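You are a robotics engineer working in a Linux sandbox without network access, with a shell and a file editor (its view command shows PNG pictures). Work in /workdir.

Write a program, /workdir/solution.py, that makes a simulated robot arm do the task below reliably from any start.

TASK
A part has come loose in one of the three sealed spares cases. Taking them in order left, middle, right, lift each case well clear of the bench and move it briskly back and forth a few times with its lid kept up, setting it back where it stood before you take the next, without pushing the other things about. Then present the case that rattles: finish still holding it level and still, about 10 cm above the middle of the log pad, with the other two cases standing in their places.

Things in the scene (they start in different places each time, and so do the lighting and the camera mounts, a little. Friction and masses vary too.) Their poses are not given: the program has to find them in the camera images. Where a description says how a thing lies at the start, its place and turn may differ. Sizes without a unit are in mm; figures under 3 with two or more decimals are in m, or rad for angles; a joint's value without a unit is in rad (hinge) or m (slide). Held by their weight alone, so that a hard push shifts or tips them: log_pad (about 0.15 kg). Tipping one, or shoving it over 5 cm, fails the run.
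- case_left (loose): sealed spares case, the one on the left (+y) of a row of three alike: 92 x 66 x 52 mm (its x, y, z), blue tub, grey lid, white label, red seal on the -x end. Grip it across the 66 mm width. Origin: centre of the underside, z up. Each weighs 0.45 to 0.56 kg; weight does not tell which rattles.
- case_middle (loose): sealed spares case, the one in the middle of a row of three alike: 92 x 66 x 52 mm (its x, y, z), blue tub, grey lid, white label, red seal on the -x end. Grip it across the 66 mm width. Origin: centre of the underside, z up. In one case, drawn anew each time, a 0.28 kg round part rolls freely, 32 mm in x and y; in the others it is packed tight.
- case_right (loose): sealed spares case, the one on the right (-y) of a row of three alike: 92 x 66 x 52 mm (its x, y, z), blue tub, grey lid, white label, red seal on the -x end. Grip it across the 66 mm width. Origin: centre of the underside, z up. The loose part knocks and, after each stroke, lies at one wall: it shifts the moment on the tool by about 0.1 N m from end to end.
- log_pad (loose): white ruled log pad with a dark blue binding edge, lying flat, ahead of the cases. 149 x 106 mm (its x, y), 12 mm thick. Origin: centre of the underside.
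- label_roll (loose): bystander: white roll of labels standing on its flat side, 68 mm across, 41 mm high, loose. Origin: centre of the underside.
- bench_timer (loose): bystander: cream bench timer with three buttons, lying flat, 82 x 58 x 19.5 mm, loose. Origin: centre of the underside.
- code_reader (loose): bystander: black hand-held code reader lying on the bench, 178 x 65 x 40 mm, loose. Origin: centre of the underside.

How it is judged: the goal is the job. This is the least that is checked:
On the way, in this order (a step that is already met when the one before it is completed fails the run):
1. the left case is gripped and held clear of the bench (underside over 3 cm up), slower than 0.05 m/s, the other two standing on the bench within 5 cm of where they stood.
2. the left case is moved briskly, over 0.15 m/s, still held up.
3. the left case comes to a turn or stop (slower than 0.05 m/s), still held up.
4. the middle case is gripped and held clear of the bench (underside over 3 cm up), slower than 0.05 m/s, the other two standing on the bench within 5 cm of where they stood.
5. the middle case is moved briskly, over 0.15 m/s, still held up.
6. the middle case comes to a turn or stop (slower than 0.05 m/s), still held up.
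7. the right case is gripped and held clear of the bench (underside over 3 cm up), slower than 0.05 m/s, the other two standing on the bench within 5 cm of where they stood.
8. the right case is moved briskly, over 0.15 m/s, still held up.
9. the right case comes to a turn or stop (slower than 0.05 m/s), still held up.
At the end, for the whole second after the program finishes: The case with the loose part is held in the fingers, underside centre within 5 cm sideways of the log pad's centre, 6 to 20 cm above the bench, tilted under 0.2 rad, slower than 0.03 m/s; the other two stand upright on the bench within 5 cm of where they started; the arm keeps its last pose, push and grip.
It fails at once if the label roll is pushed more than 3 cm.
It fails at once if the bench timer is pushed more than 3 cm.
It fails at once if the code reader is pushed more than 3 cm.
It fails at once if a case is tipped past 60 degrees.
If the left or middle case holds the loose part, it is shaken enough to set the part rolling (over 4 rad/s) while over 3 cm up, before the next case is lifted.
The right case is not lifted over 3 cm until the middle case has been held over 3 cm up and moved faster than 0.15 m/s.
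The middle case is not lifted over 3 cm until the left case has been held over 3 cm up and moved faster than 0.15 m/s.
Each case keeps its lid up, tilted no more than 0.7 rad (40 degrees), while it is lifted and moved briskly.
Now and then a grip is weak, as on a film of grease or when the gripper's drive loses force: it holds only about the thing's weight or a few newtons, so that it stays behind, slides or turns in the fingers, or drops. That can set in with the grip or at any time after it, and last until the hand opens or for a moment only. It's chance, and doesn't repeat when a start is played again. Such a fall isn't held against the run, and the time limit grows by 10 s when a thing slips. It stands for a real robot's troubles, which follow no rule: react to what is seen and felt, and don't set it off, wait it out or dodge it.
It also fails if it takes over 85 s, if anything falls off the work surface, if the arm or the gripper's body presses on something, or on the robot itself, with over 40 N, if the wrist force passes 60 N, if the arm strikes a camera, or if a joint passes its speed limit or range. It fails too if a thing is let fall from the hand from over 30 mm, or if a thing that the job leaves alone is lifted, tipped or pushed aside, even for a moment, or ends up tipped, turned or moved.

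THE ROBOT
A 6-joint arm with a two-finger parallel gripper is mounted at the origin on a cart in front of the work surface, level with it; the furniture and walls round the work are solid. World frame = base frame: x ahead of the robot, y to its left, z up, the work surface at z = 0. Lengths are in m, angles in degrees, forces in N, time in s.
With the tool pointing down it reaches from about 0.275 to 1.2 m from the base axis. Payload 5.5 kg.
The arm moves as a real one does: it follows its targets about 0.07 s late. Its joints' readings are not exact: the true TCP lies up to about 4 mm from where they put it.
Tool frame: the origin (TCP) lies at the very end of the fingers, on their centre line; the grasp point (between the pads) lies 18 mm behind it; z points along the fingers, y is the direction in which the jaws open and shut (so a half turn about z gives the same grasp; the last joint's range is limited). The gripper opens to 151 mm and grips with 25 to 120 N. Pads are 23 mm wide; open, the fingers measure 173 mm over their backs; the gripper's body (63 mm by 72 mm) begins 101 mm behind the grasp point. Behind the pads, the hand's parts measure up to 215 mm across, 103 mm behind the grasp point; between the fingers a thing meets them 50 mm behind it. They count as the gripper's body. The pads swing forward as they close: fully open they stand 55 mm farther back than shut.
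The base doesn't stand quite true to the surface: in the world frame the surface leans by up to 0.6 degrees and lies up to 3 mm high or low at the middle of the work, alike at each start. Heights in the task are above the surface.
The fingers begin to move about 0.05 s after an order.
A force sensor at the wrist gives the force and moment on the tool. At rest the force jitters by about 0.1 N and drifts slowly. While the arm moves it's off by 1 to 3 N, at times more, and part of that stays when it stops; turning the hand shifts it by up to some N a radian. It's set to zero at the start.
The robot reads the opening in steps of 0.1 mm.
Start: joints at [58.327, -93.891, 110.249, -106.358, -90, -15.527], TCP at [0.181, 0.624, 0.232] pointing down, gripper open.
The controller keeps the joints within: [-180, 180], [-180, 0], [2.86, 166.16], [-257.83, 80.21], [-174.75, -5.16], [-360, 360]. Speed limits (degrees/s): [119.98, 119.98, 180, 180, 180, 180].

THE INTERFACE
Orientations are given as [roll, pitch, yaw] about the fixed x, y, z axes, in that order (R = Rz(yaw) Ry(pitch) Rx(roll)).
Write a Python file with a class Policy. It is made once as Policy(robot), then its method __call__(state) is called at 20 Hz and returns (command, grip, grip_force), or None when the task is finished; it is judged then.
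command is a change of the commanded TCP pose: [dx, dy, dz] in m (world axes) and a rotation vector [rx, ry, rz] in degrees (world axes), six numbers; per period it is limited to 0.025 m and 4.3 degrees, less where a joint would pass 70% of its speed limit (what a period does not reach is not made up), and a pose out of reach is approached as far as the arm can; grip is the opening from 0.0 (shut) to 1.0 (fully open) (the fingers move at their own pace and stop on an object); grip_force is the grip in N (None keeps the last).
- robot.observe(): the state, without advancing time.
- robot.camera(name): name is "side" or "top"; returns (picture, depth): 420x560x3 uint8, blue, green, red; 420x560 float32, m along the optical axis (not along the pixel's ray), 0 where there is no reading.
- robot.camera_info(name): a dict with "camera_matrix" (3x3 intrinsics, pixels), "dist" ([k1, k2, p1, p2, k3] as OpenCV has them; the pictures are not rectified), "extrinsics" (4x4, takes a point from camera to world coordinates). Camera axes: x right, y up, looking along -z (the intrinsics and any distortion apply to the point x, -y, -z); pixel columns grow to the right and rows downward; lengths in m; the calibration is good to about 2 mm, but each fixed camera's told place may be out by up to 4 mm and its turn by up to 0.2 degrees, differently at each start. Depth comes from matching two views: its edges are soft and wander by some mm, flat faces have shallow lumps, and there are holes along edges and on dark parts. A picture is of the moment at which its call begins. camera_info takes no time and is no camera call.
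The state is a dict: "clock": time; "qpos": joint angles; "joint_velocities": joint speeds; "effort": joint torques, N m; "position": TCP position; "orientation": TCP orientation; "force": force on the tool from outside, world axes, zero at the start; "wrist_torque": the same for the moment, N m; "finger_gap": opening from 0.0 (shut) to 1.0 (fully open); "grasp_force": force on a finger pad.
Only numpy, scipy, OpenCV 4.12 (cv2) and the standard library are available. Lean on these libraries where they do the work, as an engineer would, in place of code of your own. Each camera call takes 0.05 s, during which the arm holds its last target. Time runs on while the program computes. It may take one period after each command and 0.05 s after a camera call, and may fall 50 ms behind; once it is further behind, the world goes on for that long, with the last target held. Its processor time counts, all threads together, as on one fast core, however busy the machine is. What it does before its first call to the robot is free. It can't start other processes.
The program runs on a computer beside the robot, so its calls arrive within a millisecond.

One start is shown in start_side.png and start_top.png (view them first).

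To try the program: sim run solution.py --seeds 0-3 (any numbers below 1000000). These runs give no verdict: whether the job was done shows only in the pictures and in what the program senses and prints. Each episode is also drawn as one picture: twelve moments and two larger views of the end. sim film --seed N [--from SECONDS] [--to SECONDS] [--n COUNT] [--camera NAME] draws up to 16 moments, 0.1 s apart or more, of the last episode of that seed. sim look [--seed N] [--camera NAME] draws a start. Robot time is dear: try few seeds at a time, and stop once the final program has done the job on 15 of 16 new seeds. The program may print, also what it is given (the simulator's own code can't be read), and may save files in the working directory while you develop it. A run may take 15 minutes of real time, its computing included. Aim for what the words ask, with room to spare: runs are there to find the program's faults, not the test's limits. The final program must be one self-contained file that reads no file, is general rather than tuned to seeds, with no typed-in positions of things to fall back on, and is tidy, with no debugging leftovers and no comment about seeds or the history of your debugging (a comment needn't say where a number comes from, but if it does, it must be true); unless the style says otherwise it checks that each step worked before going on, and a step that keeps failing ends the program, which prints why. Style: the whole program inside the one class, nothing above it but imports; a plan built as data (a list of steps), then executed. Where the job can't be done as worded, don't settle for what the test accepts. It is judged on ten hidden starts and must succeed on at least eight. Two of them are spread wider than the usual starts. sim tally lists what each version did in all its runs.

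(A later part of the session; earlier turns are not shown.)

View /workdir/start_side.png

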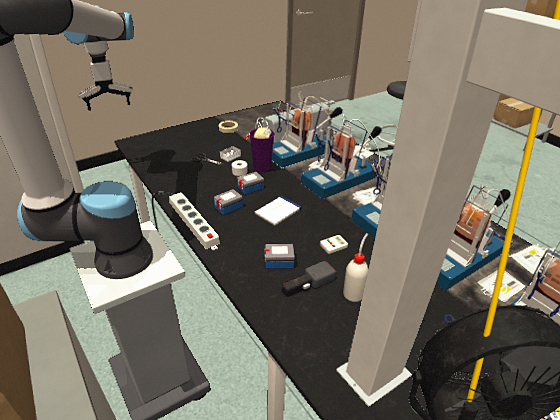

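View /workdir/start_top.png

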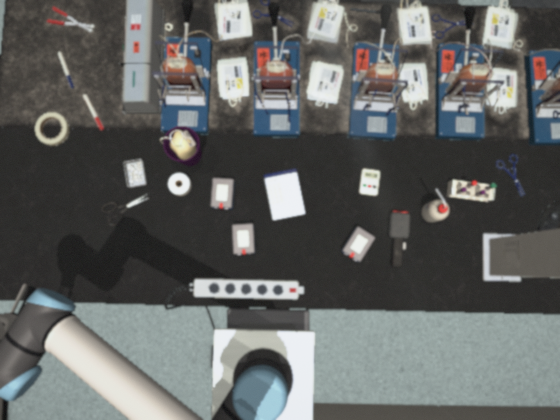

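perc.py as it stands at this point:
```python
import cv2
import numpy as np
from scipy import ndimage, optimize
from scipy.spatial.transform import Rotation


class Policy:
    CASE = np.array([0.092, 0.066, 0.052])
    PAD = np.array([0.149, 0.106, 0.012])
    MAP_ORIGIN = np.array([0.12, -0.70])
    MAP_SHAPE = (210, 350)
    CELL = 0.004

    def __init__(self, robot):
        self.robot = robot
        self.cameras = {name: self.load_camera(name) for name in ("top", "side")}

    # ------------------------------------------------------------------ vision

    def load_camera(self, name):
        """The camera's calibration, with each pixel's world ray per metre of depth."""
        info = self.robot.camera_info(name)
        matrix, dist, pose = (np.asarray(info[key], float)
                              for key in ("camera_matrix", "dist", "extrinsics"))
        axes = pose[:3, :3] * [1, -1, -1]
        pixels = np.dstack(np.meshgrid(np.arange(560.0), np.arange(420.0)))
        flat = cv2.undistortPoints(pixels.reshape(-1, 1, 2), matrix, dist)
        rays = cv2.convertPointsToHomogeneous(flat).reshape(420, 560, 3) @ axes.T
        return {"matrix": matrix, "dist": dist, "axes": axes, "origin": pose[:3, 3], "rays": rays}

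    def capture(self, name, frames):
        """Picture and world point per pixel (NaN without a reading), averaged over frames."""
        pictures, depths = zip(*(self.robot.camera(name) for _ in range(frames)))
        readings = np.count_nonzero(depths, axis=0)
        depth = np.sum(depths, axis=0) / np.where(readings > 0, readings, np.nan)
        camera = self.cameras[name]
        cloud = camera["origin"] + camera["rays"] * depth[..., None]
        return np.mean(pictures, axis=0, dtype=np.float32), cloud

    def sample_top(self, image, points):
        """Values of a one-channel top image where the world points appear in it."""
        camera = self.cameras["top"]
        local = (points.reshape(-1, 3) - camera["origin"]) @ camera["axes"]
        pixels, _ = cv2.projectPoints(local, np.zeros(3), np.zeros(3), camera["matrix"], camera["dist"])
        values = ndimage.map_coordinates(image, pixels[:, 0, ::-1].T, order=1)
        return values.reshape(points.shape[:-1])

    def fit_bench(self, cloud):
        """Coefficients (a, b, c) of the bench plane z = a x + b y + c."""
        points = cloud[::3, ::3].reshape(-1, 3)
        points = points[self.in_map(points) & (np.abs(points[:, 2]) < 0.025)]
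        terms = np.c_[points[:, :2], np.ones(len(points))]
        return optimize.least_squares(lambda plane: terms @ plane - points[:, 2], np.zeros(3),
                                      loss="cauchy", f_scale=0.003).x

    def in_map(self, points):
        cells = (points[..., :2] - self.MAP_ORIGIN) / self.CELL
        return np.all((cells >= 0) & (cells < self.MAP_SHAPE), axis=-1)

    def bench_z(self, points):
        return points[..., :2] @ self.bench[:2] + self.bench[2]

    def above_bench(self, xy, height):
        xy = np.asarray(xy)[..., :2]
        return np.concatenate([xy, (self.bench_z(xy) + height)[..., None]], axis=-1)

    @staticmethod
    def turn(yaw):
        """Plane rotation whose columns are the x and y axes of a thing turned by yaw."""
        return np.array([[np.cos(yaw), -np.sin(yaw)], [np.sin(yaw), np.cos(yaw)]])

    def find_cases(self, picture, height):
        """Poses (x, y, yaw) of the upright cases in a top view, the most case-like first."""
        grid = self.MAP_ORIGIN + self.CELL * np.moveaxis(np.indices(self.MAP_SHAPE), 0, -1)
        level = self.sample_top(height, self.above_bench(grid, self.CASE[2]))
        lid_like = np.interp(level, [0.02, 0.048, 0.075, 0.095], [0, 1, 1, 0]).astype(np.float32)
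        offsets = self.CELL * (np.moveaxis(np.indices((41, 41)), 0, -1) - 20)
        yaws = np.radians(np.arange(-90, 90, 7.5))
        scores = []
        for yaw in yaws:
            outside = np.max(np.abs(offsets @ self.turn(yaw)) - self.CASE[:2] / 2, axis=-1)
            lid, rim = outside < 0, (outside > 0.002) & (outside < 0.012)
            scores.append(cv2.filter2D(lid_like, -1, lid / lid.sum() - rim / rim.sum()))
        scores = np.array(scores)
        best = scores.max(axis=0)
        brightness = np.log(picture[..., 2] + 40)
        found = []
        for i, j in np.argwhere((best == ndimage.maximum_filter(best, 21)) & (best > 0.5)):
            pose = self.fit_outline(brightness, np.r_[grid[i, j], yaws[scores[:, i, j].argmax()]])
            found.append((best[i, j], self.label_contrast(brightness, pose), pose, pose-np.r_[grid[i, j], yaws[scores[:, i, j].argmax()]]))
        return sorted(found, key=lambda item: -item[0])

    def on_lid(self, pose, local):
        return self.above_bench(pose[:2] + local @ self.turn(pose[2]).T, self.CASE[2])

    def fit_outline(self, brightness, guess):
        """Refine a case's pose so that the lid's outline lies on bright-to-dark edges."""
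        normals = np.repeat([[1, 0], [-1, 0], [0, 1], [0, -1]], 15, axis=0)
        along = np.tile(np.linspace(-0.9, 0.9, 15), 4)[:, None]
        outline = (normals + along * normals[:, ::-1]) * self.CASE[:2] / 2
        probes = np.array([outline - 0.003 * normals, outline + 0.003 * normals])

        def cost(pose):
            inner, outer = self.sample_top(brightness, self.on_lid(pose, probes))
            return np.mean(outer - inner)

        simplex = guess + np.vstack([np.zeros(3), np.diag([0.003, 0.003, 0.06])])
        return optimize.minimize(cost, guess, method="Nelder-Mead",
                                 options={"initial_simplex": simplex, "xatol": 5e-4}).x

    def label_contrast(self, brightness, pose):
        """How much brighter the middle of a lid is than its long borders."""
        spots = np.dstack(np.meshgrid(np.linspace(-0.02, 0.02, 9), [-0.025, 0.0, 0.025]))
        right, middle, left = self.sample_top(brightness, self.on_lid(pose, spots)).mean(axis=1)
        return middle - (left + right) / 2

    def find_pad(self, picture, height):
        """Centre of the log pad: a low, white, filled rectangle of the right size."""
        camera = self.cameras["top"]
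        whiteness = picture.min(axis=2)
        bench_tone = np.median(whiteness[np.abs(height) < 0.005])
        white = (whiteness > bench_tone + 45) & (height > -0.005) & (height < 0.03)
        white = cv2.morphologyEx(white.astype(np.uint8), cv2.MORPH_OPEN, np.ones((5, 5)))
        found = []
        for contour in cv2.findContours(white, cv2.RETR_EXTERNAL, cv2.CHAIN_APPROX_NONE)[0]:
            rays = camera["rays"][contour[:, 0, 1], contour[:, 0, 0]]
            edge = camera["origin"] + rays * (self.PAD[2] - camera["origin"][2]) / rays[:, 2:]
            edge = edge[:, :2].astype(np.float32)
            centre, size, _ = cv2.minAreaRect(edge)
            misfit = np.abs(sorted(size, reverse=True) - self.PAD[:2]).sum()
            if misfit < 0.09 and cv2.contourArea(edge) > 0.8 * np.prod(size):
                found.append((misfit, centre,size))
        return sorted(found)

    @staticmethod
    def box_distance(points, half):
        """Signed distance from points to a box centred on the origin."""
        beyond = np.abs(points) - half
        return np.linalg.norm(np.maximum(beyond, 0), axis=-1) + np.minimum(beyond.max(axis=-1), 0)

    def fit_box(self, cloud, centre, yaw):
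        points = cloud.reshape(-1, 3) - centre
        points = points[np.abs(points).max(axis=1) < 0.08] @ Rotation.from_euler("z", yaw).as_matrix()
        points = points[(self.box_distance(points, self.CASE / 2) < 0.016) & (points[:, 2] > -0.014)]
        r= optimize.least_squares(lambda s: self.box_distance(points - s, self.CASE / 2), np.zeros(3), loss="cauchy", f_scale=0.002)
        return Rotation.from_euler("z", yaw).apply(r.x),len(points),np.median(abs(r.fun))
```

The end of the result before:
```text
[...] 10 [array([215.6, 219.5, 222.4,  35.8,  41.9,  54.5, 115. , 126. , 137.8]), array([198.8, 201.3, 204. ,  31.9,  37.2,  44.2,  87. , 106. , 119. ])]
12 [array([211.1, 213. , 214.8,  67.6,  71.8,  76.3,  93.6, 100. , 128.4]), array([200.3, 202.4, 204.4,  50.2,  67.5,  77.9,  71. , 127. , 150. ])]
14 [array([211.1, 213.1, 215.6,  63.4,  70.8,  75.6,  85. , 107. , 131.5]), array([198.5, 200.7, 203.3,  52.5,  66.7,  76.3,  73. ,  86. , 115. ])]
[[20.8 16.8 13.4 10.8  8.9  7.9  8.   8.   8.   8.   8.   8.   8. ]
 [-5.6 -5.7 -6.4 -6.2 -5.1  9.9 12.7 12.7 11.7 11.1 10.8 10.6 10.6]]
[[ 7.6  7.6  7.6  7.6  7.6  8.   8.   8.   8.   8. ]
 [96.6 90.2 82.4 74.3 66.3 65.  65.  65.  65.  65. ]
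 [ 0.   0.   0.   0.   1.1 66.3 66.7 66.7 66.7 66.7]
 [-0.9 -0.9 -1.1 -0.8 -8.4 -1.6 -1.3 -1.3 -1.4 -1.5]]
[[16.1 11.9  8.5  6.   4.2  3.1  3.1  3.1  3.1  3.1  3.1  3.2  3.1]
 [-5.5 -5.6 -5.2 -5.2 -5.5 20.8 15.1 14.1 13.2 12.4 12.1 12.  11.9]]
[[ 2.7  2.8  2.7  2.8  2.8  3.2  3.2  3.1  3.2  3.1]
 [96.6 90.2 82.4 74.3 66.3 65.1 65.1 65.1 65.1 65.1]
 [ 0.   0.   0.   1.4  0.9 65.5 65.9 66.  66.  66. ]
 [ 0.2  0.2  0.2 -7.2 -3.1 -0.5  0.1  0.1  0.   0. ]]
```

```bash
cd /workdir; cat > solution.py <<'E'
import itertools

import cv2
import numpy as np
from scipy import ndimage, optimize
from scipy.spatial import distance
from scipy.spatial.transform import Rotation


class Policy:
    """Shake three spares cases in turn, then hold the one that rattles over the log pad.

    A loose part ends each stroke at the leading wall, so the resting moment on the wrist
    alternates from stroke to stroke; with a packed case it does not.

    The plan is a list of (action, case name) steps. An action is a generator that yields one
    command per period, raises Failed if its check does not pass, and may return further steps.
    The hand always points down, so a pose is (x, y, z, yaw). Units are m, rad, N and s.
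    """

    PLAN = [
        ("survey", None),
        ("pick", "left"), ("shake", "left"), ("put_back", "left"),
        ("pick", "middle"), ("shake", "middle"), ("put_back", "middle"),
        ("pick", "right"), ("shake", "right"),
        ("choose", None),
    ]
    MAX_TRIES = 4
    PERIOD = 0.05

    # Things
    NAMES = ("left", "middle", "right")
    CASE = np.array([0.092, 0.066, 0.052])
    TUB_HEIGHT = 0.033
    PAD = np.array([0.149, 0.106, 0.012])

    # The part of the bench that is searched, as a grid
    MAP_ORIGIN = np.array([0.12, -0.70])
    MAP_SHAPE = (195, 350)
    CELL = 0.004

    # Hand
    MAX_OPENING = 0.151
    FINGER_LINK = 0.080
    FIRM_GRIP = 70.0
    LIGHT_GRIP = 25.0
    WEAK_GRIP = 15.0
    GRASP_HEIGHT = 0.008  # TCP above the underside of a gripped case

    # Motion; speeds and acceleration are peak values
    SPEED = 0.38
    TURN_SPEED = 1.2
    ACCELERATION = 1.2
    LIFT_HEIGHT = 0.08
    SHOW_HEIGHT = 0.10

    # Shaking; the limits are on the end-to-end shift of the resting moment, in N m
    STROKE = 0.08
    STROKE_TIME = 0.45
    STROKES = 6
    QUIET_BELOW = 0.035
    RATTLES_ABOVE = 0.055

    class Failed(Exception):
        """A step did not have the effect it should have had."""

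    def __init__(self, robot):
        self.robot = robot
        self.cameras = {name: self.load_camera(name) for name in ("top", "side")}
        self.grid = self.MAP_ORIGIN + self.CELL * np.moveaxis(np.indices(self.MAP_SHAPE), 0, -1)
        self.state = robot.observe()
        self.pose = self.measured_pose()  # commanded pose of the TCP
        self.lookout = self.pose.copy()  # here the arm hides nothing from the top camera
        self.last_step = np.zeros(4)
        self.opening = self.MAX_OPENING
        self.grip_force = self.LIGHT_GRIP

        self.bench = None  # plane z = a x + b y + c as the top camera sees it
        self.correction = np.zeros(3)  # from the top camera's view to the mean of both cameras
        self.obstacles = None  # points on top of everything that stands on the bench
        self.pad = None
        self.homes = {}  # where each case stood at the start
        self.places = {}  # where each case was last seen or left
        self.shifts = {}  # shift of the resting moment felt with each case
        self.hold = None  # what is known of the present grip
        self.watch_grip = False
        self.commands = self.execute(list(self.PLAN))

    def __call__(self, state):
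        self.state = state
        return next(self.commands, None)

    # ------------------------------------------------------------ executing the plan

    def execute(self, plan):
        """Work through the plan, putting recovery steps ahead of any step that fails."""
        failures = []
        while plan:
            step = action, name = plan.pop(0)
            try:
                plan[:0] = (yield from getattr(self, action)(name)) or []
            except self.Failed as reason:
                failures.append(step)
                print(f"{self.state['clock']:.1f} s: {action} ({name or 'all'}) failed: {reason}")
                self.watch_grip = False
                yield from self.brake()
                if self.hold:
                    yield from self.let_go()
                if failures.count(step) == self.MAX_TRIES:
                    print(f"Giving up: {action} failed {self.MAX_TRIES} times.")
                    return
                plan[:0] = self.recovery(action, name)
        print("Done: holding the case that rattles over the log pad.")

    @staticmethod
    def recovery(action, name):
        """Steps that take the place of a failed one, starting with an empty hand."""
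        if action in ("shake", "present"):
            return [("relocate", name), ("pick", name), (action, name)]
        if action == "put_back":
            return [("relocate", name), ("restore", name)]
        if action == "pick":
            return [("relocate", name), ("pick", name)]
        return [(action, name)]

    # ------------------------------------------------------------ steps

    def survey(self, _):
        """Find the cases, the log pad and everything that could be in the way."""
        yield from self.wait(self.PERIOD)
        picture, height = self.scan_bench()
        cases = self.find_cases(picture, height)[:3]
        if len(cases) < 3:
            raise self.Failed(f"only {len(cases)} cases are in sight")
        pad = self.find_pad(picture, height)

        _, cloud = self.capture("side", 3)
        offsets = [self.side_offset(cloud, case) for case in cases]
        offsets = [offset for offset in offsets if offset is not None]
        if offsets:
            self.correction = np.median(offsets, axis=0) / 2
        self.obstacles += self.correction
        self.pad = pad + self.correction
        for name, case in zip(self.NAMES, sorted(cases, key=lambda case: -case[1])):
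            self.homes[name] = self.places[name] = case + np.r_[self.correction, 0]

    def relocate(self, name):
        """Take the arm out of the top camera's way and see where the cases are now."""
        yield from self.travel(self.lookout)
        cases = self.find_cases(*self.scan_bench())
        if len(cases) < 3:
            raise self.Failed(f"only {len(cases)} upright cases are in sight")
        cases = np.array(cases) + np.r_[self.correction, 0]
        last = np.array([self.places[each] for each in self.NAMES])
        _, matches = optimize.linear_sum_assignment(distance.cdist(last[:, :2], cases[:, :2]))
        found = dict(zip(self.NAMES, cases[matches]))
        if np.linalg.norm((found[name] - self.places[name])[:2]) > 0.2:
            raise self.Failed("no case is near where this one was left")
        self.places = found

    def pick(self, name):
        """Grip a case across its width, lift it and make sure that it came along."""
        grasp, opening, margin = self.plan_grasp(name)
        self.opening = opening
        yield from self.travel(self.offset(grasp, z=self.LIFT_HEIGHT))
        yield from self.descend(grasp, careful=margin < 0.013)
        unloaded = yield from self.weigh()

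        self.hold = {"name": name, "opening": opening, "unloaded": unloaded, "seat": None,
                     "along": self.to_local(grasp[:3], self.places[name])[0]}
        self.opening, self.grip_force = self.CASE[1] - 0.025, self.FIRM_GRIP
        yield from self.wait(0.55)
        self.check_grip()
        self.hold["seat"] = self.see_seat()
        self.watch_grip = True

        yield from self.move(self.offset(grasp, z=self.LIFT_HEIGHT), duration=1.1)
        yield from self.wait(0.15)
        weight = unloaded - (yield from self.weigh())
        if weight < 2.5:
            raise self.Failed(f"the hand carries only {weight:.1f} N")
        self.check_seat()

    def shake(self, name):
        """Move the case to and fro, and measure how the resting moment follows the strokes."""
        ends = self.plan_strokes(name)
        axis = np.cross([0, 0, 1], (ends[1] - ends[0])[:3] / self.STROKE)
        yield from self.travel(ends[0])
        moments = []
        for stroke in range(1, self.STROKES + 1):
            yield from self.move(ends[stroke % 2], duration=self.STROKE_TIME)
            yield from self.wait(0.2)
            moments.append((yield from self.read("wrist_torque", 0.2)) @ axis)
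            self.check_seat()
        shift = abs(np.median(np.diff(moments) * (-1) ** np.arange(self.STROKES - 1)))
        print(f"The {name} case shifts the moment by {shift:.3f} N m.")
        first_reading = name not in self.shifts
        self.shifts[name] = shift if first_reading else (shift + self.shifts[name]) / 2
        unclear = self.QUIET_BELOW < shift < self.RATTLES_ABOVE
        return [("shake", name)] if unclear and first_reading else []

    def put_back(self, name):
        """Stand the case where it stood at the start, and see that it stays there."""
        home = self.hand_over(self.homes[name])
        yield from self.travel(self.offset(home, z=self.LIFT_HEIGHT))
        if not (yield from self.set_down(home)):
            raise self.Failed("the case was not felt to stand on the bench")
        _, cloud = self.capture("side", 1)
        offset = self.side_offset(cloud - self.correction, self.homes[name])
        if offset is None or np.linalg.norm(offset) > 0.015:
            raise self.Failed("the case is not seen in its place")

    def restore(self, name):
        """Plan to put a case back, unless it is standing in its place already."""
        yield from self.wait(self.PERIOD)
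        error = self.places[name] - self.homes[name]
        in_place = np.linalg.norm(error[:3]) < 0.015 and abs(self.half_turn(error[3])) < 0.25
        return [] if in_place else [("pick", name), ("put_back", name)]

    def choose(self, _):
        """Name the case that rattles and plan how to present it."""
        yield from self.wait(self.PERIOD)
        *_, second, rattler = sorted(self.shifts, key=self.shifts.get)
        if self.shifts[rattler] < max(self.QUIET_BELOW, 1.5 * self.shifts[second]):
            raise self.Failed("no case stands out as the one that rattles")
        print(f"The {rattler} case rattles.")
        steps = [("pick", rattler), ("present", rattler)]
        last = self.NAMES[-1]
        if not self.hold:
            return [("relocate", last), ("restore", last)] + steps
        return steps[1:] if rattler == last else [("put_back", last)] + steps

    def present(self, _):
        """Hold the case level and still over the middle of the log pad."""
        goal = self.plan_showing()
        yield from self.travel(goal)
        yield from self.wait(0.5)
        self.check_seat()
        yield from self.wait(self.PERIOD)
        if np.linalg.norm(self.state["position"] - goal[:3]) > 0.01:
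            raise self.Failed("the arm did not get over the log pad")

    # ------------------------------------------------------------ handling a case

    def descend(self, grasp, careful):
        """Lower the open fingers round a case; in a tight spot, feel the way past its lid."""
        if careful:
            tips_at_lid = self.CASE[2] - self.GRASP_HEIGHT - self.setback(self.opening)
            yield from self.move(self.offset(grasp, z=tips_at_lid + 0.009))
            yield from self.wait(0.1)
        limit = (yield from self.weigh()) + 6
        if (yield from self.feel_down(grasp[2], 0.016 if careful else 0.09, limit)):
            yield from self.move(self.offset(grasp, z=self.LIFT_HEIGHT))
            raise self.Failed("a finger met something on the way down")
        yield from self.wait(0.15)

    def set_down(self, grasp):
        """Lower the case until it is borne, release it and rise; say if it was felt to land."""
        hold = self.hold
        slip = self.see_slip()
        sag = 0.01 if slip is None else max(0, -slip[1]) + abs(np.sin(slip[2])) * self.CASE[0] / 2
        yield from self.move(self.offset(grasp, z=min(sag + 0.004, self.pose[2] - grasp[2])))
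        self.grip_force = self.LIGHT_GRIP
        yield from self.wait(0.1)
        landed = yield from self.feel_down(grasp[2] - 0.012, 0.01, hold["unloaded"] - 1.5)
        yield from self.release(grasp[2])
        return landed

    def release(self, grasp_z):
        """Open the fingers, note where the case was left and lift the hand clear of it."""
        self.watch_grip = False
        self.opening, self.grip_force = self.hold["opening"], self.LIGHT_GRIP
        self.places[self.hold["name"]] = self.offset(
            np.r_[self.pose[:2], grasp_z, self.pose[3]], x=-self.hold["along"], z=-self.GRASP_HEIGHT)
        self.hold = None
        yield from self.wait(0.4)
        yield from self.move(self.offset(self.pose, z=max(0, grasp_z + self.LIFT_HEIGHT - self.pose[2])))

    def let_go(self):
        """Empty the hand after a failure, standing the case on the nearest known free spot."""
        name = self.hold["name"]
        spots = [self.places[name], self.homes[name], np.r_[self.pad, self.pose[3]]]
        spot = min(map(self.hand_over, spots), key=lambda spot: np.linalg.norm((spot - self.pose)[:2]))
        if self.case_between_fingers() and np.linalg.norm((spot - self.pose)[:2]) > 0.002:
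            yield from self.move(np.r_[spot[:2], self.pose[2], spot[3]])
        if self.case_between_fingers():
            yield from self.set_down(spot)
        else:
            yield from self.release(spot[2])

    def case_between_fingers(self):
        return abs(self.state["finger_gap"] * self.MAX_OPENING - self.CASE[1]) < 0.006

    def check_grip(self):
        if not self.case_between_fingers():
            raise self.Failed("the fingers are not closed on the case")
        if self.state["grasp_force"] < self.WEAK_GRIP:
            raise self.Failed(f"the grip is down to {self.state['grasp_force']:.1f} N")

    def check_seat(self):
        slip = self.see_slip()
        if slip is not None and np.any(np.abs(slip) > [0.012, 0.007, 0.12]):
            raise self.Failed(f"the case has slid {np.hypot(*slip[:2]) * 1000:.0f} mm "
                              f"and turned {abs(slip[2]):.2f} rad in the fingers")

    def see_slip(self):
        """The held case's slide (along, up) since it was gripped and its tilt; None if hidden."""
        seat, first = self.see_seat(), self.hold["seat"]
        if seat is None:
            return None
        return seat - ([seat[0], 0, 0] if first is None else [first[0], first[1], 0])

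    def hand_over(self, place):
        """The hand pose, with the least turning, that stands the held case at a place."""
        yaw = self.pose[3] + self.half_turn(place[3] - self.pose[3])
        return self.offset(np.r_[place[:3], yaw], x=self.hold["along"], z=self.GRASP_HEIGHT)

    # ------------------------------------------------------------ keeping clear of things

    def setback(self, opening):
        """How far the fingertips swing back from the TCP at an opening."""
        return self.FINGER_LINK - np.sqrt(self.FINGER_LINK ** 2 - opening ** 2 / 4)

    def hand_shape(self, opening):
        """Fingertips, linkage, body and any held case as (half x, half y, underside over TCP)."""
        if self.hold:
            opening = self.CASE[1]
        tips = self.setback(opening)
        shape = [(0.012, opening / 2 + 0.012, tips),
                 (0.022, opening / 2 + 0.034, tips + 0.045),
                 (0.036, 0.036, 0.115)]
        if self.hold:
            shape.append((self.CASE[0] / 2 + abs(self.hold["along"]), opening / 2, -self.GRASP_HEIGHT))
        return shape

    def clearance(self, poses, shape, points):
        """Least distance from the points to a shape that is put at each of the poses."""
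        least = 1.0
        for pose in poses:
            local = self.to_local(points[np.abs(points[:, :2] - pose[:2]).max(axis=1) < 0.17], pose)
            for half_x, half_y, underside in shape:
                gaps = np.c_[np.abs(local[:, :2]) - [half_x, half_y], underside - local[:, 2]]
                least = np.linalg.norm(np.maximum(gaps, 0), axis=1).min(initial=least)
        return least

    def obstacles_besides(self, name):
        """The obstacle points, together with the lids of all the cases but the named one."""
        lid = np.dstack(np.meshgrid(*[np.linspace(-0.5, 0.5, 12)] * 2, 1.0)).reshape(-1, 3) * self.CASE
        return np.vstack([self.obstacles] + [self.to_world(lid, place)
                                             for other, place in self.places.items() if other != name])

    def plan_grasp(self, name):
        """Grasp pose and opening that leave the fingers most room, and that room."""
        points = self.obstacles_besides(name)
        options = []
        for along, gap in itertools.product((0, -0.008, 0.008, -0.016, 0.016),
                                            (0.018, 0.014, 0.011, 0.009, 0.007)):
            grasp = self.offset(self.places[name], x=along, z=self.GRASP_HEIGHT)
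            opening = self.CASE[1] + 2 * gap
            margin = min(gap, self.clearance([grasp], self.hand_shape(opening), points))
            options.append((margin - 0.2 * abs(along) - 0.01 * gap, grasp, opening, margin))
        return max(options, key=lambda option: option[0])[1:]

    def plan_strokes(self, name):
        """Ends of a stroke clear of tall things and, should the case drop, over bare bench."""
        points = self.obstacles_besides(name)
        home = self.hand_over(self.homes[name])
        shape = self.hand_shape(self.CASE[1])
        options = []
        for (x, y), start in itertools.product(((0, 1), (1, 0)), (-0.5, -0.75, -0.25, -1, 0)):
            reach = (start + np.array([0, 0.5, 1])) * self.STROKE
            below = [self.offset(home, x * each, y * each) for each in reach]
            stroke = [self.offset(pose, z=self.LIFT_HEIGHT) for pose in below]
            room = (3 * min(self.clearance(stroke, shape, points), 0.035)
                    + min(self.clearance(below, shape[-1:], points), 0.03))
            options.append((room + 0.008 * y - 0.01 * abs(start + 0.5), stroke[::2]))
        ends = max(options, key=lambda option: option[0])[1]
        return sorted(ends, key=lambda end: np.linalg.norm(end - home))

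    def plan_showing(self):
        """A pose over the pad with room for the hand and a long side towards the side camera."""
        points = self.obstacles_besides(self.hold["name"])
        sight = self.pad - self.cameras["side"]["origin"]
        broadside = np.arctan2(sight[1], sight[0]) - np.pi / 2
        options = []
        for turn in np.radians(np.arange(-75, 90, 15)):
            pose = self.offset(self.hand_over(np.r_[self.pad, broadside + turn]), z=self.SHOW_HEIGHT)
            room = min(self.clearance([pose], self.hand_shape(self.CASE[1]), points), 0.03)
            options.append((room - 0.005 * abs(turn), pose))
        return max(options, key=lambda option: option[0])[1]

    # ------------------------------------------------------------ motion

    def tick(self, step):
        """Send one period's change of pose, then check the grip if a case is being carried."""
        self.pose = self.pose + step
        self.last_step = step
        yield np.r_[step[:3], 0, 0, np.degrees(step[3])], self.opening / self.MAX_OPENING, self.grip_force
        if self.watch_grip:
            self.check_grip()

    def wait(self, duration):
        for _ in range(round(duration / self.PERIOD)):
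            yield from self.tick(np.zeros(4))

    def read(self, key, duration):
        """Stand still and return the median of a sensor's readings."""
        readings = []
        for _ in range(round(duration / self.PERIOD)):
            yield from self.tick(np.zeros(4))
            readings.append(self.state[key])
        return np.median(readings, axis=0)

    def weigh(self):
        """The upward force on the tool at rest."""
        return (yield from self.read("force", 0.15))[2]

    def move(self, goal, duration=None):
        """Move in a straight line with a minimum-jerk profile."""
        change = goal - self.pose
        if duration is None:
            length = np.linalg.norm(change[:3])
            duration = max(1.875 * length / self.SPEED, 1.875 * abs(change[3]) / self.TURN_SPEED,
                           np.sqrt(5.77 * length / self.ACCELERATION))
        phase = np.linspace(0, 1, max(1, round(duration / self.PERIOD)) + 1)
        for share in np.diff(phase ** 3 * (10 - 15 * phase + 6 * phase ** 2)):
            yield from self.tick(share * change)

    def travel(self, goal):
        """Go to a pose, crossing the bench high enough to clear what stands on the way."""
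        points = self.obstacles_besides(self.hold and self.hold["name"])
        shape = self.hand_shape(self.opening)
        needed = min(0.025, self.clearance([self.pose, goal], shape, points) - 0.003)
        for height in np.arange(0.05, 0.36, 0.025):
            crossing = [self.offset(end, z=max(0, height - end[2])) for end in (self.pose, goal)]
            if self.clearance(np.linspace(*crossing, 20), shape, points) >= needed:
                break
        for waypoint in crossing + [goal]:
            if not np.allclose(waypoint, self.pose):
                yield from self.move(waypoint)
        yield from self.wait(0.15)
        # The controller drops motion that is too fast for a joint, so make up any shortfall.
        shortfall = self.pose - self.measured_pose()
        shortfall[3] = self.half_turn(shortfall[3])
        if np.any(np.abs(shortfall) > [0.002, 0.002, 0.002, 0.02]):
            self.pose = self.pose - shortfall
            yield from self.move(goal)

    def brake(self):
        for _ in range(3):
            yield from self.tick(self.last_step / 2)

    def feel_down(self, lowest, speed, limit):
        """Sink until the upward force passes the limit (True) or the height is reached (False)."""
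        while self.state["force"][2] < limit:
            left = self.pose[2] - lowest
            if left < 1e-6:
                return False
            yield from self.tick(np.array([0, 0, -min(left, speed * self.PERIOD), 0]))
        yield from self.tick(np.array([0, 0, self.state["position"][2] - self.pose[2], 0]))
        return True

    def measured_pose(self):
        return np.r_[self.state["position"], np.radians(self.state["orientation"][2])]

    # ------------------------------------------------------------ geometry

    @staticmethod
    def half_turn(angle):
        """The smallest turn that equals the angle for a thing alike at both ends."""
        return (angle + np.pi / 2) % np.pi - np.pi / 2

    @staticmethod
    def to_world(points, pose):
        return points @ Rotation.from_rotvec([0, 0, pose[3]]).as_matrix().T + pose[:3]

    @staticmethod
    def to_local(points, pose):
        return (points - pose[:3]) @ Rotation.from_rotvec([0, 0, pose[3]]).as_matrix()

    def offset(self, pose, x=0.0, y=0.0, z=0.0):
        """The pose shifted along its own level axes and upward."""
        return np.r_[self.to_world(np.array([x, y, z]), pose), pose[3]]

    def in_map(self, points):
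        cells = (points[..., :2] - self.MAP_ORIGIN) / self.CELL
        return np.all((cells >= 0) & (cells < self.MAP_SHAPE), axis=-1)

    def above_bench(self, points, height):
        """The points moved up or down to a height above the bench."""
        xy = points[..., :2]
        return np.concatenate([xy, (xy @ self.bench[:2] + self.bench[2] + height)[..., None]], axis=-1)

    # ------------------------------------------------------------ cameras

    def load_camera(self, name):
        """A camera's calibration, with each pixel's world ray per metre of depth."""
        info = self.robot.camera_info(name)
        matrix, dist, pose = (np.array(info[key], float) for key in ("camera_matrix", "dist", "extrinsics"))
        axes = pose[:3, :3] * [1, -1, -1]
        pixels = np.dstack(np.meshgrid(np.arange(560.0), np.arange(420.0)))
        ideal = cv2.undistortPoints(pixels.reshape(-1, 1, 2), matrix, dist)
        rays = cv2.convertPointsToHomogeneous(ideal).reshape(420, 560, 3) @ axes.T
        return {"matrix": matrix, "dist": dist, "axes": axes, "origin": pose[:3, 3], "rays": rays}

    def capture(self, name, frames):
        """Picture and world point per pixel (NaN without a reading), averaged over frames."""
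        pictures, depths = zip(*[self.robot.camera(name) for _ in range(frames)])
        readings = np.count_nonzero(depths, axis=0)
        depth = np.sum(depths, axis=0) / np.where(readings > 0, readings, np.nan)
        camera = self.cameras[name]
        cloud = camera["origin"] + camera["rays"] * depth[..., None]
        return np.mean(pictures, axis=0, dtype=np.float32), cloud

    def project(self, name, points):
        """The (row, column) at which each world point appears in a camera."""
        camera = self.cameras[name]
        local = (points.reshape(-1, 3) - camera["origin"]) @ camera["axes"]
        pixels, _ = cv2.projectPoints(local, np.zeros(3), np.zeros(3), camera["matrix"], camera["dist"])
        return pixels[:, 0, ::-1].reshape(*points.shape[:-1], 2)

    @staticmethod
    def sample(image, pixels):
        return ndimage.map_coordinates(image, np.moveaxis(pixels, -1, 0), order=1)

    @staticmethod
    def refine(cost, guess, steps):
        """Minimise a cost near a guess, starting with the given step in each parameter."""
        simplex = guess + np.vstack([np.zeros(len(steps)), np.diag(steps)])
        return optimize.minimize(cost, guess, method="Nelder-Mead",
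                                 options={"initial_simplex": simplex, "xatol": 2e-3, "fatol": 1e-3})

    # ------------------------------------------------------------ seeing from above

    def scan_bench(self):
        """Update the bench plane and the obstacles; return the picture and each pixel's height."""
        picture, cloud = self.capture("top", 4)
        points = cloud[::3, ::3].reshape(-1, 3)
        points = points[self.in_map(points) & (np.abs(points[:, 2]) < 0.025)]
        terms = np.c_[points[:, :2], np.ones(len(points))]
        self.bench = optimize.least_squares(lambda plane: terms @ plane - points[:, 2], np.zeros(3),
                                            loss="cauchy", f_scale=0.003).x
        height = np.nan_to_num((cloud - self.above_bench(cloud, 0))[..., 2])
        height = cv2.medianBlur(height.astype(np.float32), 3)

        points = cloud[(height > 0.009) & self.in_map(cloud)]
        is_arm = (points[:, 2] > self.pose[2]) & (np.linalg.norm(points[:, :2] - self.pose[:2], axis=1) < 0.4)
        self.obstacles = points[~is_arm] + self.correction
        return picture, height

    def find_cases(self, picture, height):
        """Poses of the upright cases, the best match first; they are taken off the obstacles."""
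        level = self.sample(height, self.project("top", self.above_bench(self.grid, self.CASE[2])))
        lid_like = np.interp(level, [0.02, 0.048, 0.075, 0.095], [0, 1, 1, 0]).astype(np.float32)
        cells = self.CELL * (np.dstack(np.indices((41, 41, 1))) - 20)
        yaws = np.radians(np.arange(-90, 90, 7.5))
        scores = []
        for yaw in yaws:
            outside = np.max((np.abs(self.to_local(cells, [0, 0, 0, yaw])) - self.CASE / 2)[..., :2], axis=-1)
            lid, rim = outside < 0, (outside > 0.002) & (outside < 0.012)
            scores.append(cv2.filter2D(lid_like, -1, lid / lid.sum() - rim / rim.sum()))
        best, best_yaw = np.max(scores, axis=0), yaws[np.argmax(scores, axis=0)]
        peaks = zip(*np.nonzero((best == ndimage.maximum_filter(best, 21)) & (best > 0.65)))

        brightness = np.log(picture[..., 2] + 40)
        cases = [self.fit_lid(brightness, height, np.r_[self.grid[peak], best_yaw[peak]])
                 for peak in sorted(peaks, key=lambda peak: -best[peak])]
        for case in cases:
            local = self.to_local(self.obstacles - self.correction, case)
            self.obstacles = self.obstacles[np.any(np.abs(local[:, :2]) > self.CASE[:2] / 2 + 0.012, axis=1)]
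        return cases

    def fit_lid(self, brightness, height, guess):
        """A case's pose, from a guess (x, y, yaw), with its lid's outline on bright-to-dark edges."""
        normals = np.repeat([[1, 0, 0], [-1, 0, 0], [0, 1, 0], [0, -1, 0]], 15, axis=0)
        spread = np.tile(np.linspace(-0.9, 0.9, 15), 4)[:, None]
        outline = (normals + spread * normals[:, [1, 0, 2]] + [0, 0, 2]) * self.CASE / 2
        probes = np.array([outline - 0.003 * normals, outline + 0.003 * normals])

        def pose(flat, rise):
            return np.r_[self.above_bench(flat, rise), flat[2]]

        middle = self.to_world(outline * [0.6, 0.6, 1], pose(guess, 0))
        rise = np.mean(self.sample(height, self.project("top", middle))) - self.CASE[2]
        rise = rise if rise > 0.008 else 0.0  # less is depth noise; more, and it stands on something

        def cost(flat):
            inner, outer = self.sample(brightness, self.project("top", self.to_world(probes, pose(flat, rise))))
            return np.mean(outer - inner)

        return pose(self.refine(cost, guess, [0.003, 0.003, 0.06]).x, rise)

    def find_pad(self, picture, height):
        """The middle of the log pad's top: a low, white, filled rectangle of the right size."""
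        camera = self.cameras["top"]
        whiteness = picture.min(axis=2)
        bench_tone = np.median(whiteness[np.abs(height) < 0.005])
        white = (whiteness > bench_tone + 45) & (height > -0.005) & (height < 0.03)
        white = cv2.morphologyEx(white.astype(np.uint8), cv2.MORPH_OPEN, np.ones((5, 5)))
        found = []
        for contour in cv2.findContours(white, cv2.RETR_EXTERNAL, cv2.CHAIN_APPROX_NONE)[0]:
            rays = camera["rays"][contour[:, 0, 1], contour[:, 0, 0]]
            edge = camera["origin"] + rays * (self.PAD[2] - camera["origin"][2]) / rays[:, 2:]
            edge = edge[:, :2].astype(np.float32)
            centre, size, _ = cv2.minAreaRect(edge)
            misfit = np.abs(sorted(size, reverse=True) - self.PAD[:2]).sum()
            if misfit < 0.045 and cv2.contourArea(edge) > 0.75 * np.prod(size) and self.in_map(edge).all():
                found.append((misfit, centre))
        if not found:
            raise self.Failed("the log pad is not in sight")
        return self.above_bench(np.array(min(found)[1]), self.PAD[2])

    # ------------------------------------------------------------ seeing from the side

    def side_offset(self, cloud, place):
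        """How far from a place the side camera's points put a standing case; None if unseen."""
        def surface_distance(points):
            beyond = np.abs(points) - self.CASE / 2
            return np.linalg.norm(np.maximum(beyond, 0), axis=1) + np.minimum(beyond.max(axis=1), 0)

        centre = self.offset(place, z=self.CASE[2] / 2)
        points = self.to_local(cloud[np.abs(cloud[..., 0] - centre[0]) < 0.08], centre)
        points = points[(surface_distance(points) < 0.016) & (points[:, 2] > -0.014)]
        if len(points) < 150:
            return None
        fit = optimize.least_squares(lambda shift: surface_distance(points - shift), np.zeros(3),
                                     loss="cauchy", f_scale=0.002)
        return self.to_world(fit.x, centre) - centre[:3]

    def see_seat(self):
        """How the case sits in the fingers (along, up, tilt), from the edges of its blue tub.

        The jaws leave it free only to slide in their plane and turn about their axis.
        Returns None if too little of the tub shows.
        """
        centre = self.offset(self.measured_pose(), x=-self.hold["along"], z=self.CASE[2] / 2 - self.GRASP_HEIGHT)
        centre[:3] += self.correction
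        picture, depth = self.robot.camera("side")
        camera = self.cameras["side"]
        anchor, *tips = self.project("side", self.to_world(np.eye(4, 3, -1) * 0.01, centre))
        to_pixels = (np.array(tips) - anchor) / 0.01

        hsv = cv2.cvtColor(picture, cv2.COLOR_BGR2HSV)
        near = depth < (centre[:3] - camera["origin"]) @ camera["axes"][:, 2] + 0.13
        blue = (cv2.inRange(hsv, (103, 75, 35), (118, 255, 255)) > 0) & near
        blue = cv2.GaussianBlur(blue.astype(np.float32), (0, 0), 0.8)
        probes = self.tub_probes(self.to_local(camera["origin"], centre))

        def cost(seats):
            seats = np.atleast_2d(seats)
            turns = Rotation.from_rotvec(seats[:, 2:] * [0, -1, 0]).as_matrix()
            points = probes[:, None] @ turns + (seats[:, [0, 0, 1]] * [1, 0, 1])[:, None]
            inner, outer = self.sample(blue, anchor + points @ to_pixels)
            return np.mean(outer - inner, axis=-1).squeeze()

        guesses = np.mgrid[-0.024:0.025:0.008, -0.032:0.009:0.004, -0.75:0.76:0.125].reshape(3, -1).T
        fit = self.refine(cost, guesses[np.argmin(cost(guesses))], [0.004, 0.002, 0.06])
        return fit.x if fit.fun < -0.25 else None

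    def tub_probes(self, eye):
        """Points just inside and just outside the outline of the tub walls that face the eye."""
        half_x, half_y = np.sign(eye[:2]) * (self.CASE[:2] / 2 - 0.002)
        bottom = -self.CASE[2] / 2
        top = bottom + self.TUB_HEIGHT
        corner, side_end, other_end = (half_x, half_y), (-half_x, half_y), (half_x, -half_y)
        end_count, side_count = np.round(np.abs(eye[:2]) / np.hypot(*eye[:2]) * self.CASE[1::-1] / 0.005)
        walls = np.vstack([np.linspace(corner, side_end, int(side_count), endpoint=False),
                           np.linspace(corner, other_end, int(end_count), endpoint=False)])
        edges = [((*xy, z), (0, 0, up)) for xy in walls for z, up in ((top, 1), (bottom, -1))]
        across = np.cross([0, 0, 1], eye) / np.hypot(*eye[:2])
        edges += [((*xy, z), across * np.sign(across[:2] @ xy))
                  for xy in (side_end, other_end) for z in np.linspace(bottom, top, 8)[1:-1]]
        points, normals = map(np.array, zip(*edges))
        return np.array([points - 0.005 * normals, points + 0.005 * normals])
E
cat > tail.txt <<'E'


Base=Policy
import pickle,time
class Policy(Base):
    def __init__(s,r):
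        s.log=[]; s.tag=''; s.seats=[]; s.fun=0
        np.set_printoptions(precision=3,suppress=True,linewidth=200)
        class R:
            observe=staticmethod(r.observe); camera_info=staticmethod(r.camera_info)
            def camera(_,n): s.img=r.camera(n); return s.img
        super().__init__(R())
        for n in 'survey relocate pick shake put_back present let_go set_down descend'.split(): s.wrap(n)
    def wrap(s,n):
        f=getattr(s,n)
        def g(*a,**k):
            s.tag=n
            o=yield from f(*a,**k)
            if n=='descend': s.tag='grip'
            if n=='survey': print('homes',*s.homes.values(),'pad',s.pad,'corr',s.correction)
            if n=='relocate': print('moved',*[s.places[k]-s.homes[k] for k in s.NAMES])
            return o
        setattr(s,n,g)
    def refine(s,*a):
        o=Base.refine(*a); s.fit=o; return o
    def plan_grasp(s,n):
        o=super().plan_grasp(n)
        if o[2]<.017: print('grasp',n,s.to_local(o[0][:3],s.places[n]),np.array(o[1:]))
        return o
    def see_seat(s):
        o=super().see_seat(); r,c=s.project('side',s.state['position']).astype(int)
        sl=np.s_[max(r-40,0):r+40,c-40:c+40]
        s.seats.append((s.state['clock'],s.tag,s.hold['name'],s.fit.x,s.fit.fun,s.img[0][sl].copy(),s.img[1][sl].copy(),sl,s.state,dict(s.hold))); return o
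    def __call__(s,st):
        s.log.append((s.tag,st)); o=super().__call__(st)
        if len(s.log)==1: s.fn='data/r_%d.pkl'%(time.time_ns()//1000%10**10); print(s.fn)
        if o is None or len(s.log)%200==0: pickle.dump((s.log,s.seats,s.correction,s.robot.camera_info('side')),open(s.fn,'wb'))
        if o is None:
            d=np.array([np.r_[x[3]-x[9]['seat']*[1,1,0],x[4]] for x in s.seats if x[9]['seat'] is not None])
            print('slip max',abs(d).max(0)[:3],'worst fit',max(x[4] for x in s.seats).round(2),'last',d[-1],'end-pad',st['position']-s.pad)
        return o
E
cat solution.py tail.txt > dbg.py; time sim run dbg.py --seeds 8-10
```

```text
seed 8: ran (45.7 s, 0.45 s of it while the program computed)
  peaks (forces smoothed over 0.04 s; joint_speed as a share of its limit): {'wrist_N': 20.24, 'joint_speed': 0.44}
  printed:
    data/r_7903981798.pkl
    homes [ 0.476  0.151  0.    -0.27 ] [ 0.425 -0.06   0.002 -0.36 ] [ 0.361 -0.304  0.003 -0.222] pad [0.624 0.05  0.013] corr [ 0.001 -0.004  0.001]
    The left case shifts the moment by 0.007 N m.
    The middle case shifts the moment by 0.011 N m.
    grasp right [-0.008 -0.     0.008] [0.102 0.013]
    The right case shifts the moment by 0.100 N m.
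    The right case rattles.
    Done: holding the case that rattles over the log pad.
    slip max [0.002 0.004 0.014] worst fit -0.5 last [ 0.001  0.004  0.    -0.596] end-pad [-0.007  0.005  0.107]
seed 9: ran (51.83 s, 0.23 s of it while the program computed)
  peaks (forces smoothed over 0.04 s; joint_speed as a share of its limit): {'wrist_N': 17.28, 'joint_speed': 0.61}
  printed:
    data/r_7903981119.pkl
    homes [ 0.568  0.206 -0.001  0.029] [ 0.482 -0.046  0.001 -0.634] [ 0.398 -0.221  0.002 -0.061] pad [ 0.631 -0.136  0.015] corr [-0.006  0.     0.001]
    grasp left [ 0.016 -0.     0.008] [0.094 0.013]
    The left case shifts the moment by 0.012 N m.
    The middle case shifts the moment by 0.098 N m.
    grasp right [0.016 0.    0.008] [0.102 0.013]
    The right case shifts the moment by 0.008 N m.
    The middle case rattles.
    Done: holding the case that rattles over the log pad.
    slip max [0.003 0.001 0.028] worst fit -0.47 last [ 0.001 -0.    -0.019 -0.602] end-pad [-0.     0.     0.108]
seed 10: ran (51.7 s, 0.45 s of it while the program computed)
  peaks (forces smoothed over 0.04 s; joint_speed as a share of its limit): {'wrist_N': 17.35, 'joint_speed': 0.4}
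  printed:
    data/r_7903979613.pkl
    homes [0.447 0.165 0.003 0.283] [ 0.52   0.02   0.004 -0.025] [ 0.451 -0.21   0.005  0.195] pad [ 0.634 -0.121  0.017] corr [-0.001  0.     0.   ]
    The left case shifts the moment by 0.094 N m.
    The middle case shifts the moment by 0.005 N m.
    grasp right [0.    0.    0.008] [0.102 0.017]
    The right case shifts the moment by 0.001 N m.
    The left case rattles.
    Done: holding the case that rattles over the log pad.
    slip max [0.003 0.001 0.025] worst fit -0.45 last [-0.003 -0.001  0.005 -0.619] end-pad [-0.     0.     0.107]
seed 8 drawn, picture: /workdir/pics/film_21_8.png
seed 9 drawn, picture: /workdir/pics/film_21_9.png
seed 10 drawn, picture: /workdir/pics/film_21_10.png
3 run

real	1m16.588s
user	0m0.032s
sys	0m0.004s
```

View /workdir/pics/film_21_9.png

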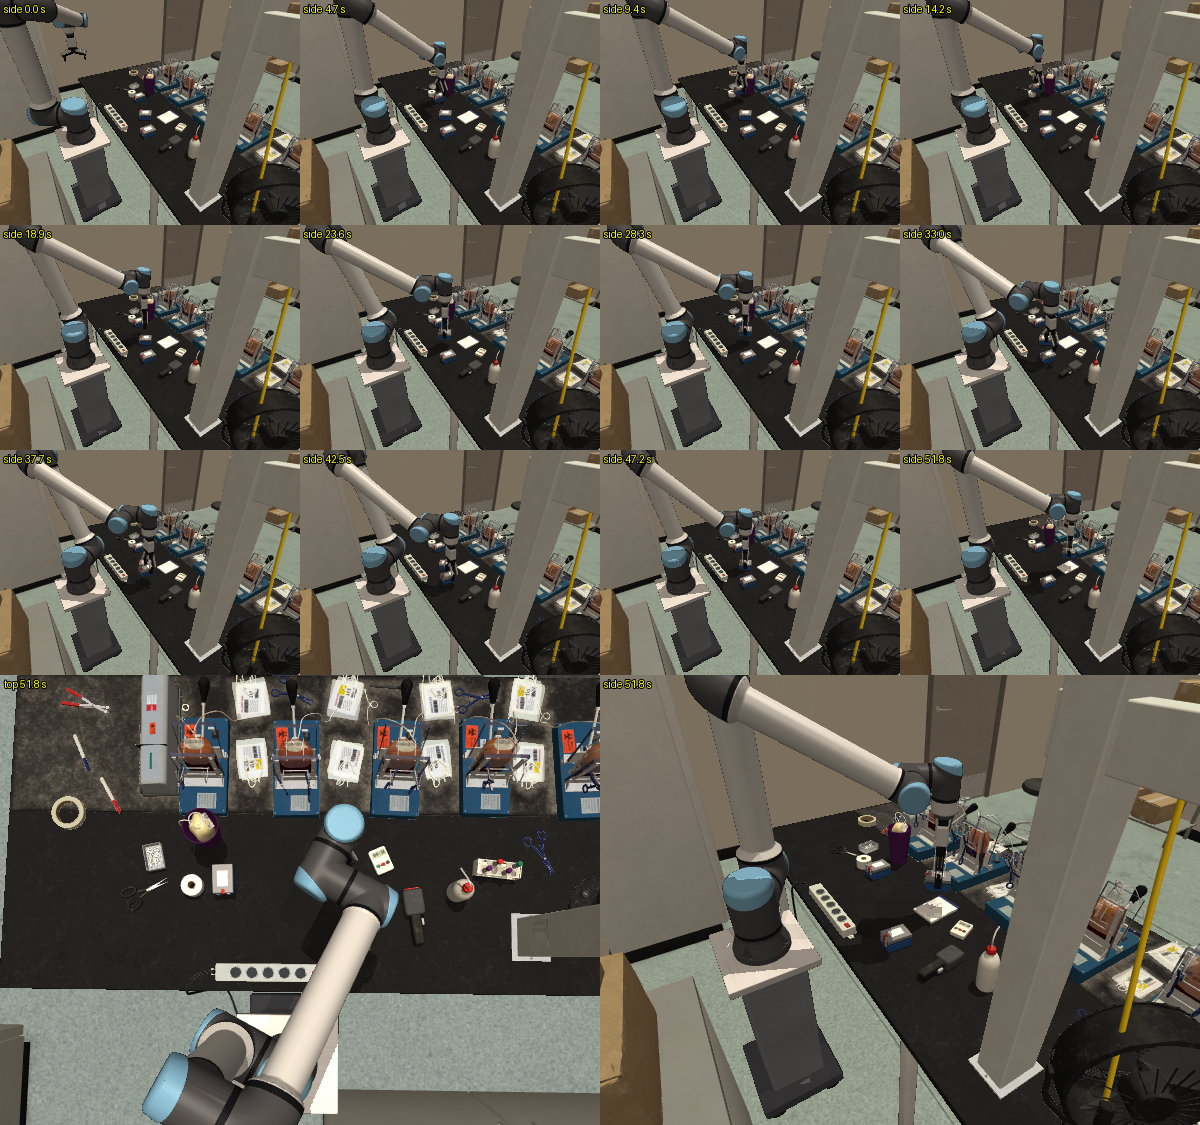

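```bash
cd /workdir; python3 - <<'E'
s=open('solution.py').read()
def rep(a,b):
    global s
    assert s.count(a)==1,a
    s=s.replace(a,b)
rep("(height > 0.009) & self.in_map","(height > 0.016) & self.in_map")
rep("margin - 0.2 * abs(along)","margin - 0.3 * abs(along)")
rep("""        points = self.obstacles_besides(name)
        options = []
        for along""","""        points = self.obstacles_besides(name)
        points = points[points[:, 2] > self.places[name][2] + 0.016]  # the tips stay above the rest
        options = []
        for along""")
rep("        self.pad = None\n","        self.pad = None  # the middle of the log pad's top\n        self.pad_edge = None\n")
rep("pad = self.find_pad(picture, height)","pad, pad_edge = self.find_pad(picture, height)")
rep("self.pad = pad + self.correction","self.pad, self.pad_edge = pad + self.correction, pad_edge + self.correction")
rep('''"""The obstacle points, together with the lids of all the cases but the named one."""''','''"""The obstacle points, the pad's edge and the lids of all the cases but the named one."""''')
rep("""        return np.vstack([self.obstacles] + [self.to_world(lid, place)
                                             for other, place in self.places.items() if other != name])""",
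"""        lids = [self.to_world(lid, place) for other, place in self.places.items() if other != name]
        return np.vstack([self.obstacles, self.pad_edge, *lids])""")
rep("The middle of the log pad's top: a low, white, filled rectangle of the right size.","Middle and edge of the log pad's top: a low, white rectangle of the right size.")
rep("found.append((misfit, centre))","found.append((misfit, np.array(centre), edge))")
rep("        return self.above_bench(np.array(min(found)[1]), self.PAD[2])","        _, centre, edge = min(found, key=lambda match: match[0])\n        return self.above_bench(centre, self.PAD[2]), self.above_bench(edge, self.PAD[2])")
open('solution.py','w').write(s)
E
cat solution.py tail.txt > dbg.py; time sim run dbg.py --seeds 14-21
```

```text
seed 14: ran (43.46 s, 0.31 s of it while the program computed)
  peaks (forces smoothed over 0.04 s; joint_speed as a share of its limit): {'wrist_N': 15.85, 'joint_speed': 0.58}
  printed:
    data/r_8095981148.pkl
    homes [ 0.298  0.307 -0.001  0.539] [ 0.505  0.084  0.001 -0.435] [ 0.455 -0.096  0.002  0.379] pad [ 0.645 -0.024  0.014] corr [ 0.001 -0.002 -0.001]
    The left case shifts the moment by 0.012 N m.
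    The middle case shifts the moment by 0.007 N m.
    The right case shifts the moment by 0.094 N m.
    The right case rattles.
    Done: holding the case that rattles over the log pad.
    slip max [0.004 0.002 0.076] worst fit -0.43 last [ 0.004  0.002 -0.008 -0.621] end-pad [-0.     0.     0.108]
seed 15: ran (44.21 s, 0.41 s of it while the program computed)
  peaks (forces smoothed over 0.04 s; joint_speed as a share of its limit): {'wrist_N': 17.72, 'joint_speed': 0.54}
  printed:
    data/r_8095981149.pkl
    homes [ 0.417  0.081  0.001 -0.232] [ 0.418 -0.084  0.002  0.171] [ 0.376 -0.294  0.003  0.202] pad [ 0.59  -0.038  0.014] corr [ 0.001 -0.001 -0.002]
    The left case shifts the moment by 0.000 N m.
    The middle case shifts the moment by 0.004 N m.
    The right case shifts the moment by 0.097 N m.
    The right case rattles.
    Done: holding the case that rattles over the log pad.
    slip max [0.002 0.003 0.045] worst fit -0.51 last [ 0.002  0.003 -0.045 -0.606] end-pad [-0.     0.     0.108]
seed 16: ran (48.43 s, 0.33 s of it while the program computed)
  peaks (forces smoothed over 0.04 s; joint_speed as a share of its limit): {'wrist_N': 14.83, 'joint_speed': 0.6}
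  printed:
    data/r_8096485933.pkl
    homes [ 0.512  0.135 -0.001  0.105] [ 0.462  0.034 -0.    -0.063] [ 0.414 -0.243  0.003  0.201] pad [ 0.585 -0.091  0.014] corr [ 0.002 -0.001  0.004]
    grasp left [0.    0.    0.008] [0.094 0.012]
    The left case shifts the moment by 0.022 N m.
    grasp middle [0.    0.    0.008] [0.084 0.009]
    The middle case shifts the moment by 0.009 N m.
    The right case shifts the moment by 0.113 N m.
    The right case rattles.
    Done: holding the case that rattles over the log pad.
    slip max [0.002 0.006 0.026] worst fit -0.28 last [ 0.002  0.006 -0.    -0.633] end-pad [-0.     0.     0.108]
seed 17: ran (54.8 s, 0.35 s of it while the program computed)
  peaks (forces smoothed over 0.04 s; joint_speed as a share of its limit): {'wrist_N': 16.62, 'joint_speed': 0.46}
  printed:
    data/r_8096521044.pkl
    homes [ 0.421  0.266 -0.004  0.167] [ 0.413 -0.059 -0.001  0.094] [ 0.406 -0.244  0.    -0.677] pad [ 0.566 -0.2    0.012] corr [ 0.    -0.002 -0.   ]
    The left case shifts the moment by 0.100 N m.
    The middle case shifts the moment by 0.002 N m.
    The right case shifts the moment by 0.009 N m.
    The left case rattles.
    Done: holding the case that rattles over the log pad.
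    slip max [0.006 0.001 0.024] worst fit -0.5 last [ 0.006  0.001  0.009 -0.613] end-pad [-0.     0.     0.107]
seed 18: ran (52.46 s, 0.36 s of it while the program computed)
  peaks (forces smoothed over 0.04 s; joint_speed as a share of its limit): {'wrist_N': 15.18, 'joint_speed': 0.45}
  printed:
    data/r_8152433242.pkl
    homes [ 0.506  0.168 -0.001 -0.256] [ 0.514 -0.055  0.001  0.029] [ 0.347 -0.298  0.002 -0.929] pad [0.655 0.083 0.012] corr [-0.     0.     0.002]
    The left case shifts the moment by 0.104 N m.
    The middle case shifts the moment by 0.001 N m.
    The right case shifts the moment by 0.005 N m.
    The left case rattles.
    Done: holding the case that rattles over the log pad.
    slip max [0.002 0.002 0.019] worst fit -0.51 last [-0.002  0.001 -0.005 -0.591] end-pad [-0.     0.     0.108]
seed 19: ran (51.68 s, 0.28 s of it while the program computed)
  peaks (forces smoothed over 0.04 s; joint_speed as a share of its limit): {'wrist_N': 18.72, 'joint_speed': 0.51}
  printed:
    data/r_8161525724.pkl
    homes [ 0.481  0.236 -0.003 -0.007] [ 0.457 -0.086 -0.001 -0.255] [ 0.473 -0.223 -0.     0.064] pad [0.545 0.073 0.01 ] corr [ 0.001 -0.     0.   ]
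    The left case shifts the moment by 0.008 N m.
    The middle case shifts the moment by 0.005 N m.
    28.1 s: put_back (middle) failed: the grip is down to 11.4 N
    moved [ 0.     0.006 -0.    -0.001] [0.001 0.005 0.    0.001] [-0.  0.  0.  0.]
    The right case shifts the moment by 0.102 N m.
    The right case rattles.
    Done: holding the case that rattles over the log pad.
    slip max [0.004 0.003 0.064] worst fit -0.5 last [ 0.004  0.003 -0.001 -0.606] end-pad [-0.     0.     0.108]
seed 20: stopped at 85.00 s: out of time (85.0 s, 1.26 s of it while the program computed)
  peaks (forces smoothed over 0.04 s; joint_speed as a share of its limit): {'wrist_N': 14.86, 'joint_speed': 0.55}
  printed:
    data/r_8166266339.pkl
    homes [ 0.54   0.134 -0.001  0.192] [ 0.439 -0.028  0.     0.069] [ 0.458 -0.292  0.003  0.496] pad [ 0.601 -0.179  0.014] corr [ 0.004  0.005 -0.004]
    The left case shifts the moment by 0.104 N m.
    The middle case shifts the moment by 0.013 N m.
    35.0 s: pick (right) failed: the case has slid 8 mm and turned 0.40 rad in the fingers
    moved [ 0.    -0.003  0.     0.002] [ 0.    -0.003  0.    -0.002] [ 0.002 -0.004 -0.     0.011]
    53.6 s: pick (right) failed: the case has slid 4 mm and turned 0.21 rad in the fingers
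    moved [ 0.    -0.002 -0.     0.   ] [ 0.    -0.003  0.    -0.003] [ 0.005 -0.008  0.     0.022]
    72.3 s: pick (right) failed: the case has slid 16 mm and turned 0.22 rad in the fingers
    moved [ 0.    -0.002 -0.    -0.002] [ 0.    -0.003 -0.    -0.001] [ 0.007 -0.011  0.     0.019]
seed 21: ran (52.14 s, 0.34 s of it while the program computed)
  peaks (forces smoothed over 0.04 s; joint_speed as a share of its limit): {'wrist_N': 15.23, 'joint_speed': 0.45}
  printed:
    data/r_8168305082.pkl
    homes [ 0.42   0.242 -0.    -0.174] [ 0.495 -0.008  0.002  0.279] [ 0.514 -0.269  0.003  0.29 ] pad [ 0.613 -0.144  0.015] corr [-0.004 -0.003 -0.004]
    The left case shifts the moment by 0.014 N m.
    The middle case shifts the moment by 0.100 N m.
    The right case shifts the moment by 0.005 N m.
    The middle case rattles.
    Done: holding the case that rattles over the log pad.
    slip max [0.003 0.002 0.073] worst fit -0.51 last [-0.003  0.002  0.001 -0.638] end-pad [-0.     0.     0.108]
seed 14 drawn, picture: /workdir/pics/film_29_14.png
seed 15 drawn, picture: /workdir/pics/film_29_15.png
seed 16 drawn, picture: /workdir/pics/film_29_16.png
seed 17 drawn, picture: /workdir/pics/film_29_17.png
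seed 18 drawn, picture: /workdir/pics/film_29_18.png
seed 19 drawn, picture: /workdir/pics/film_29_19.png
seed 20 drawn, picture: /workdir/pics/film_29_20.png
seed 21 drawn, picture: /workdir/pics/film_29_21.png
8 run

real	3m3.318s
user	0m0.024s
sys	0m0.007s
```

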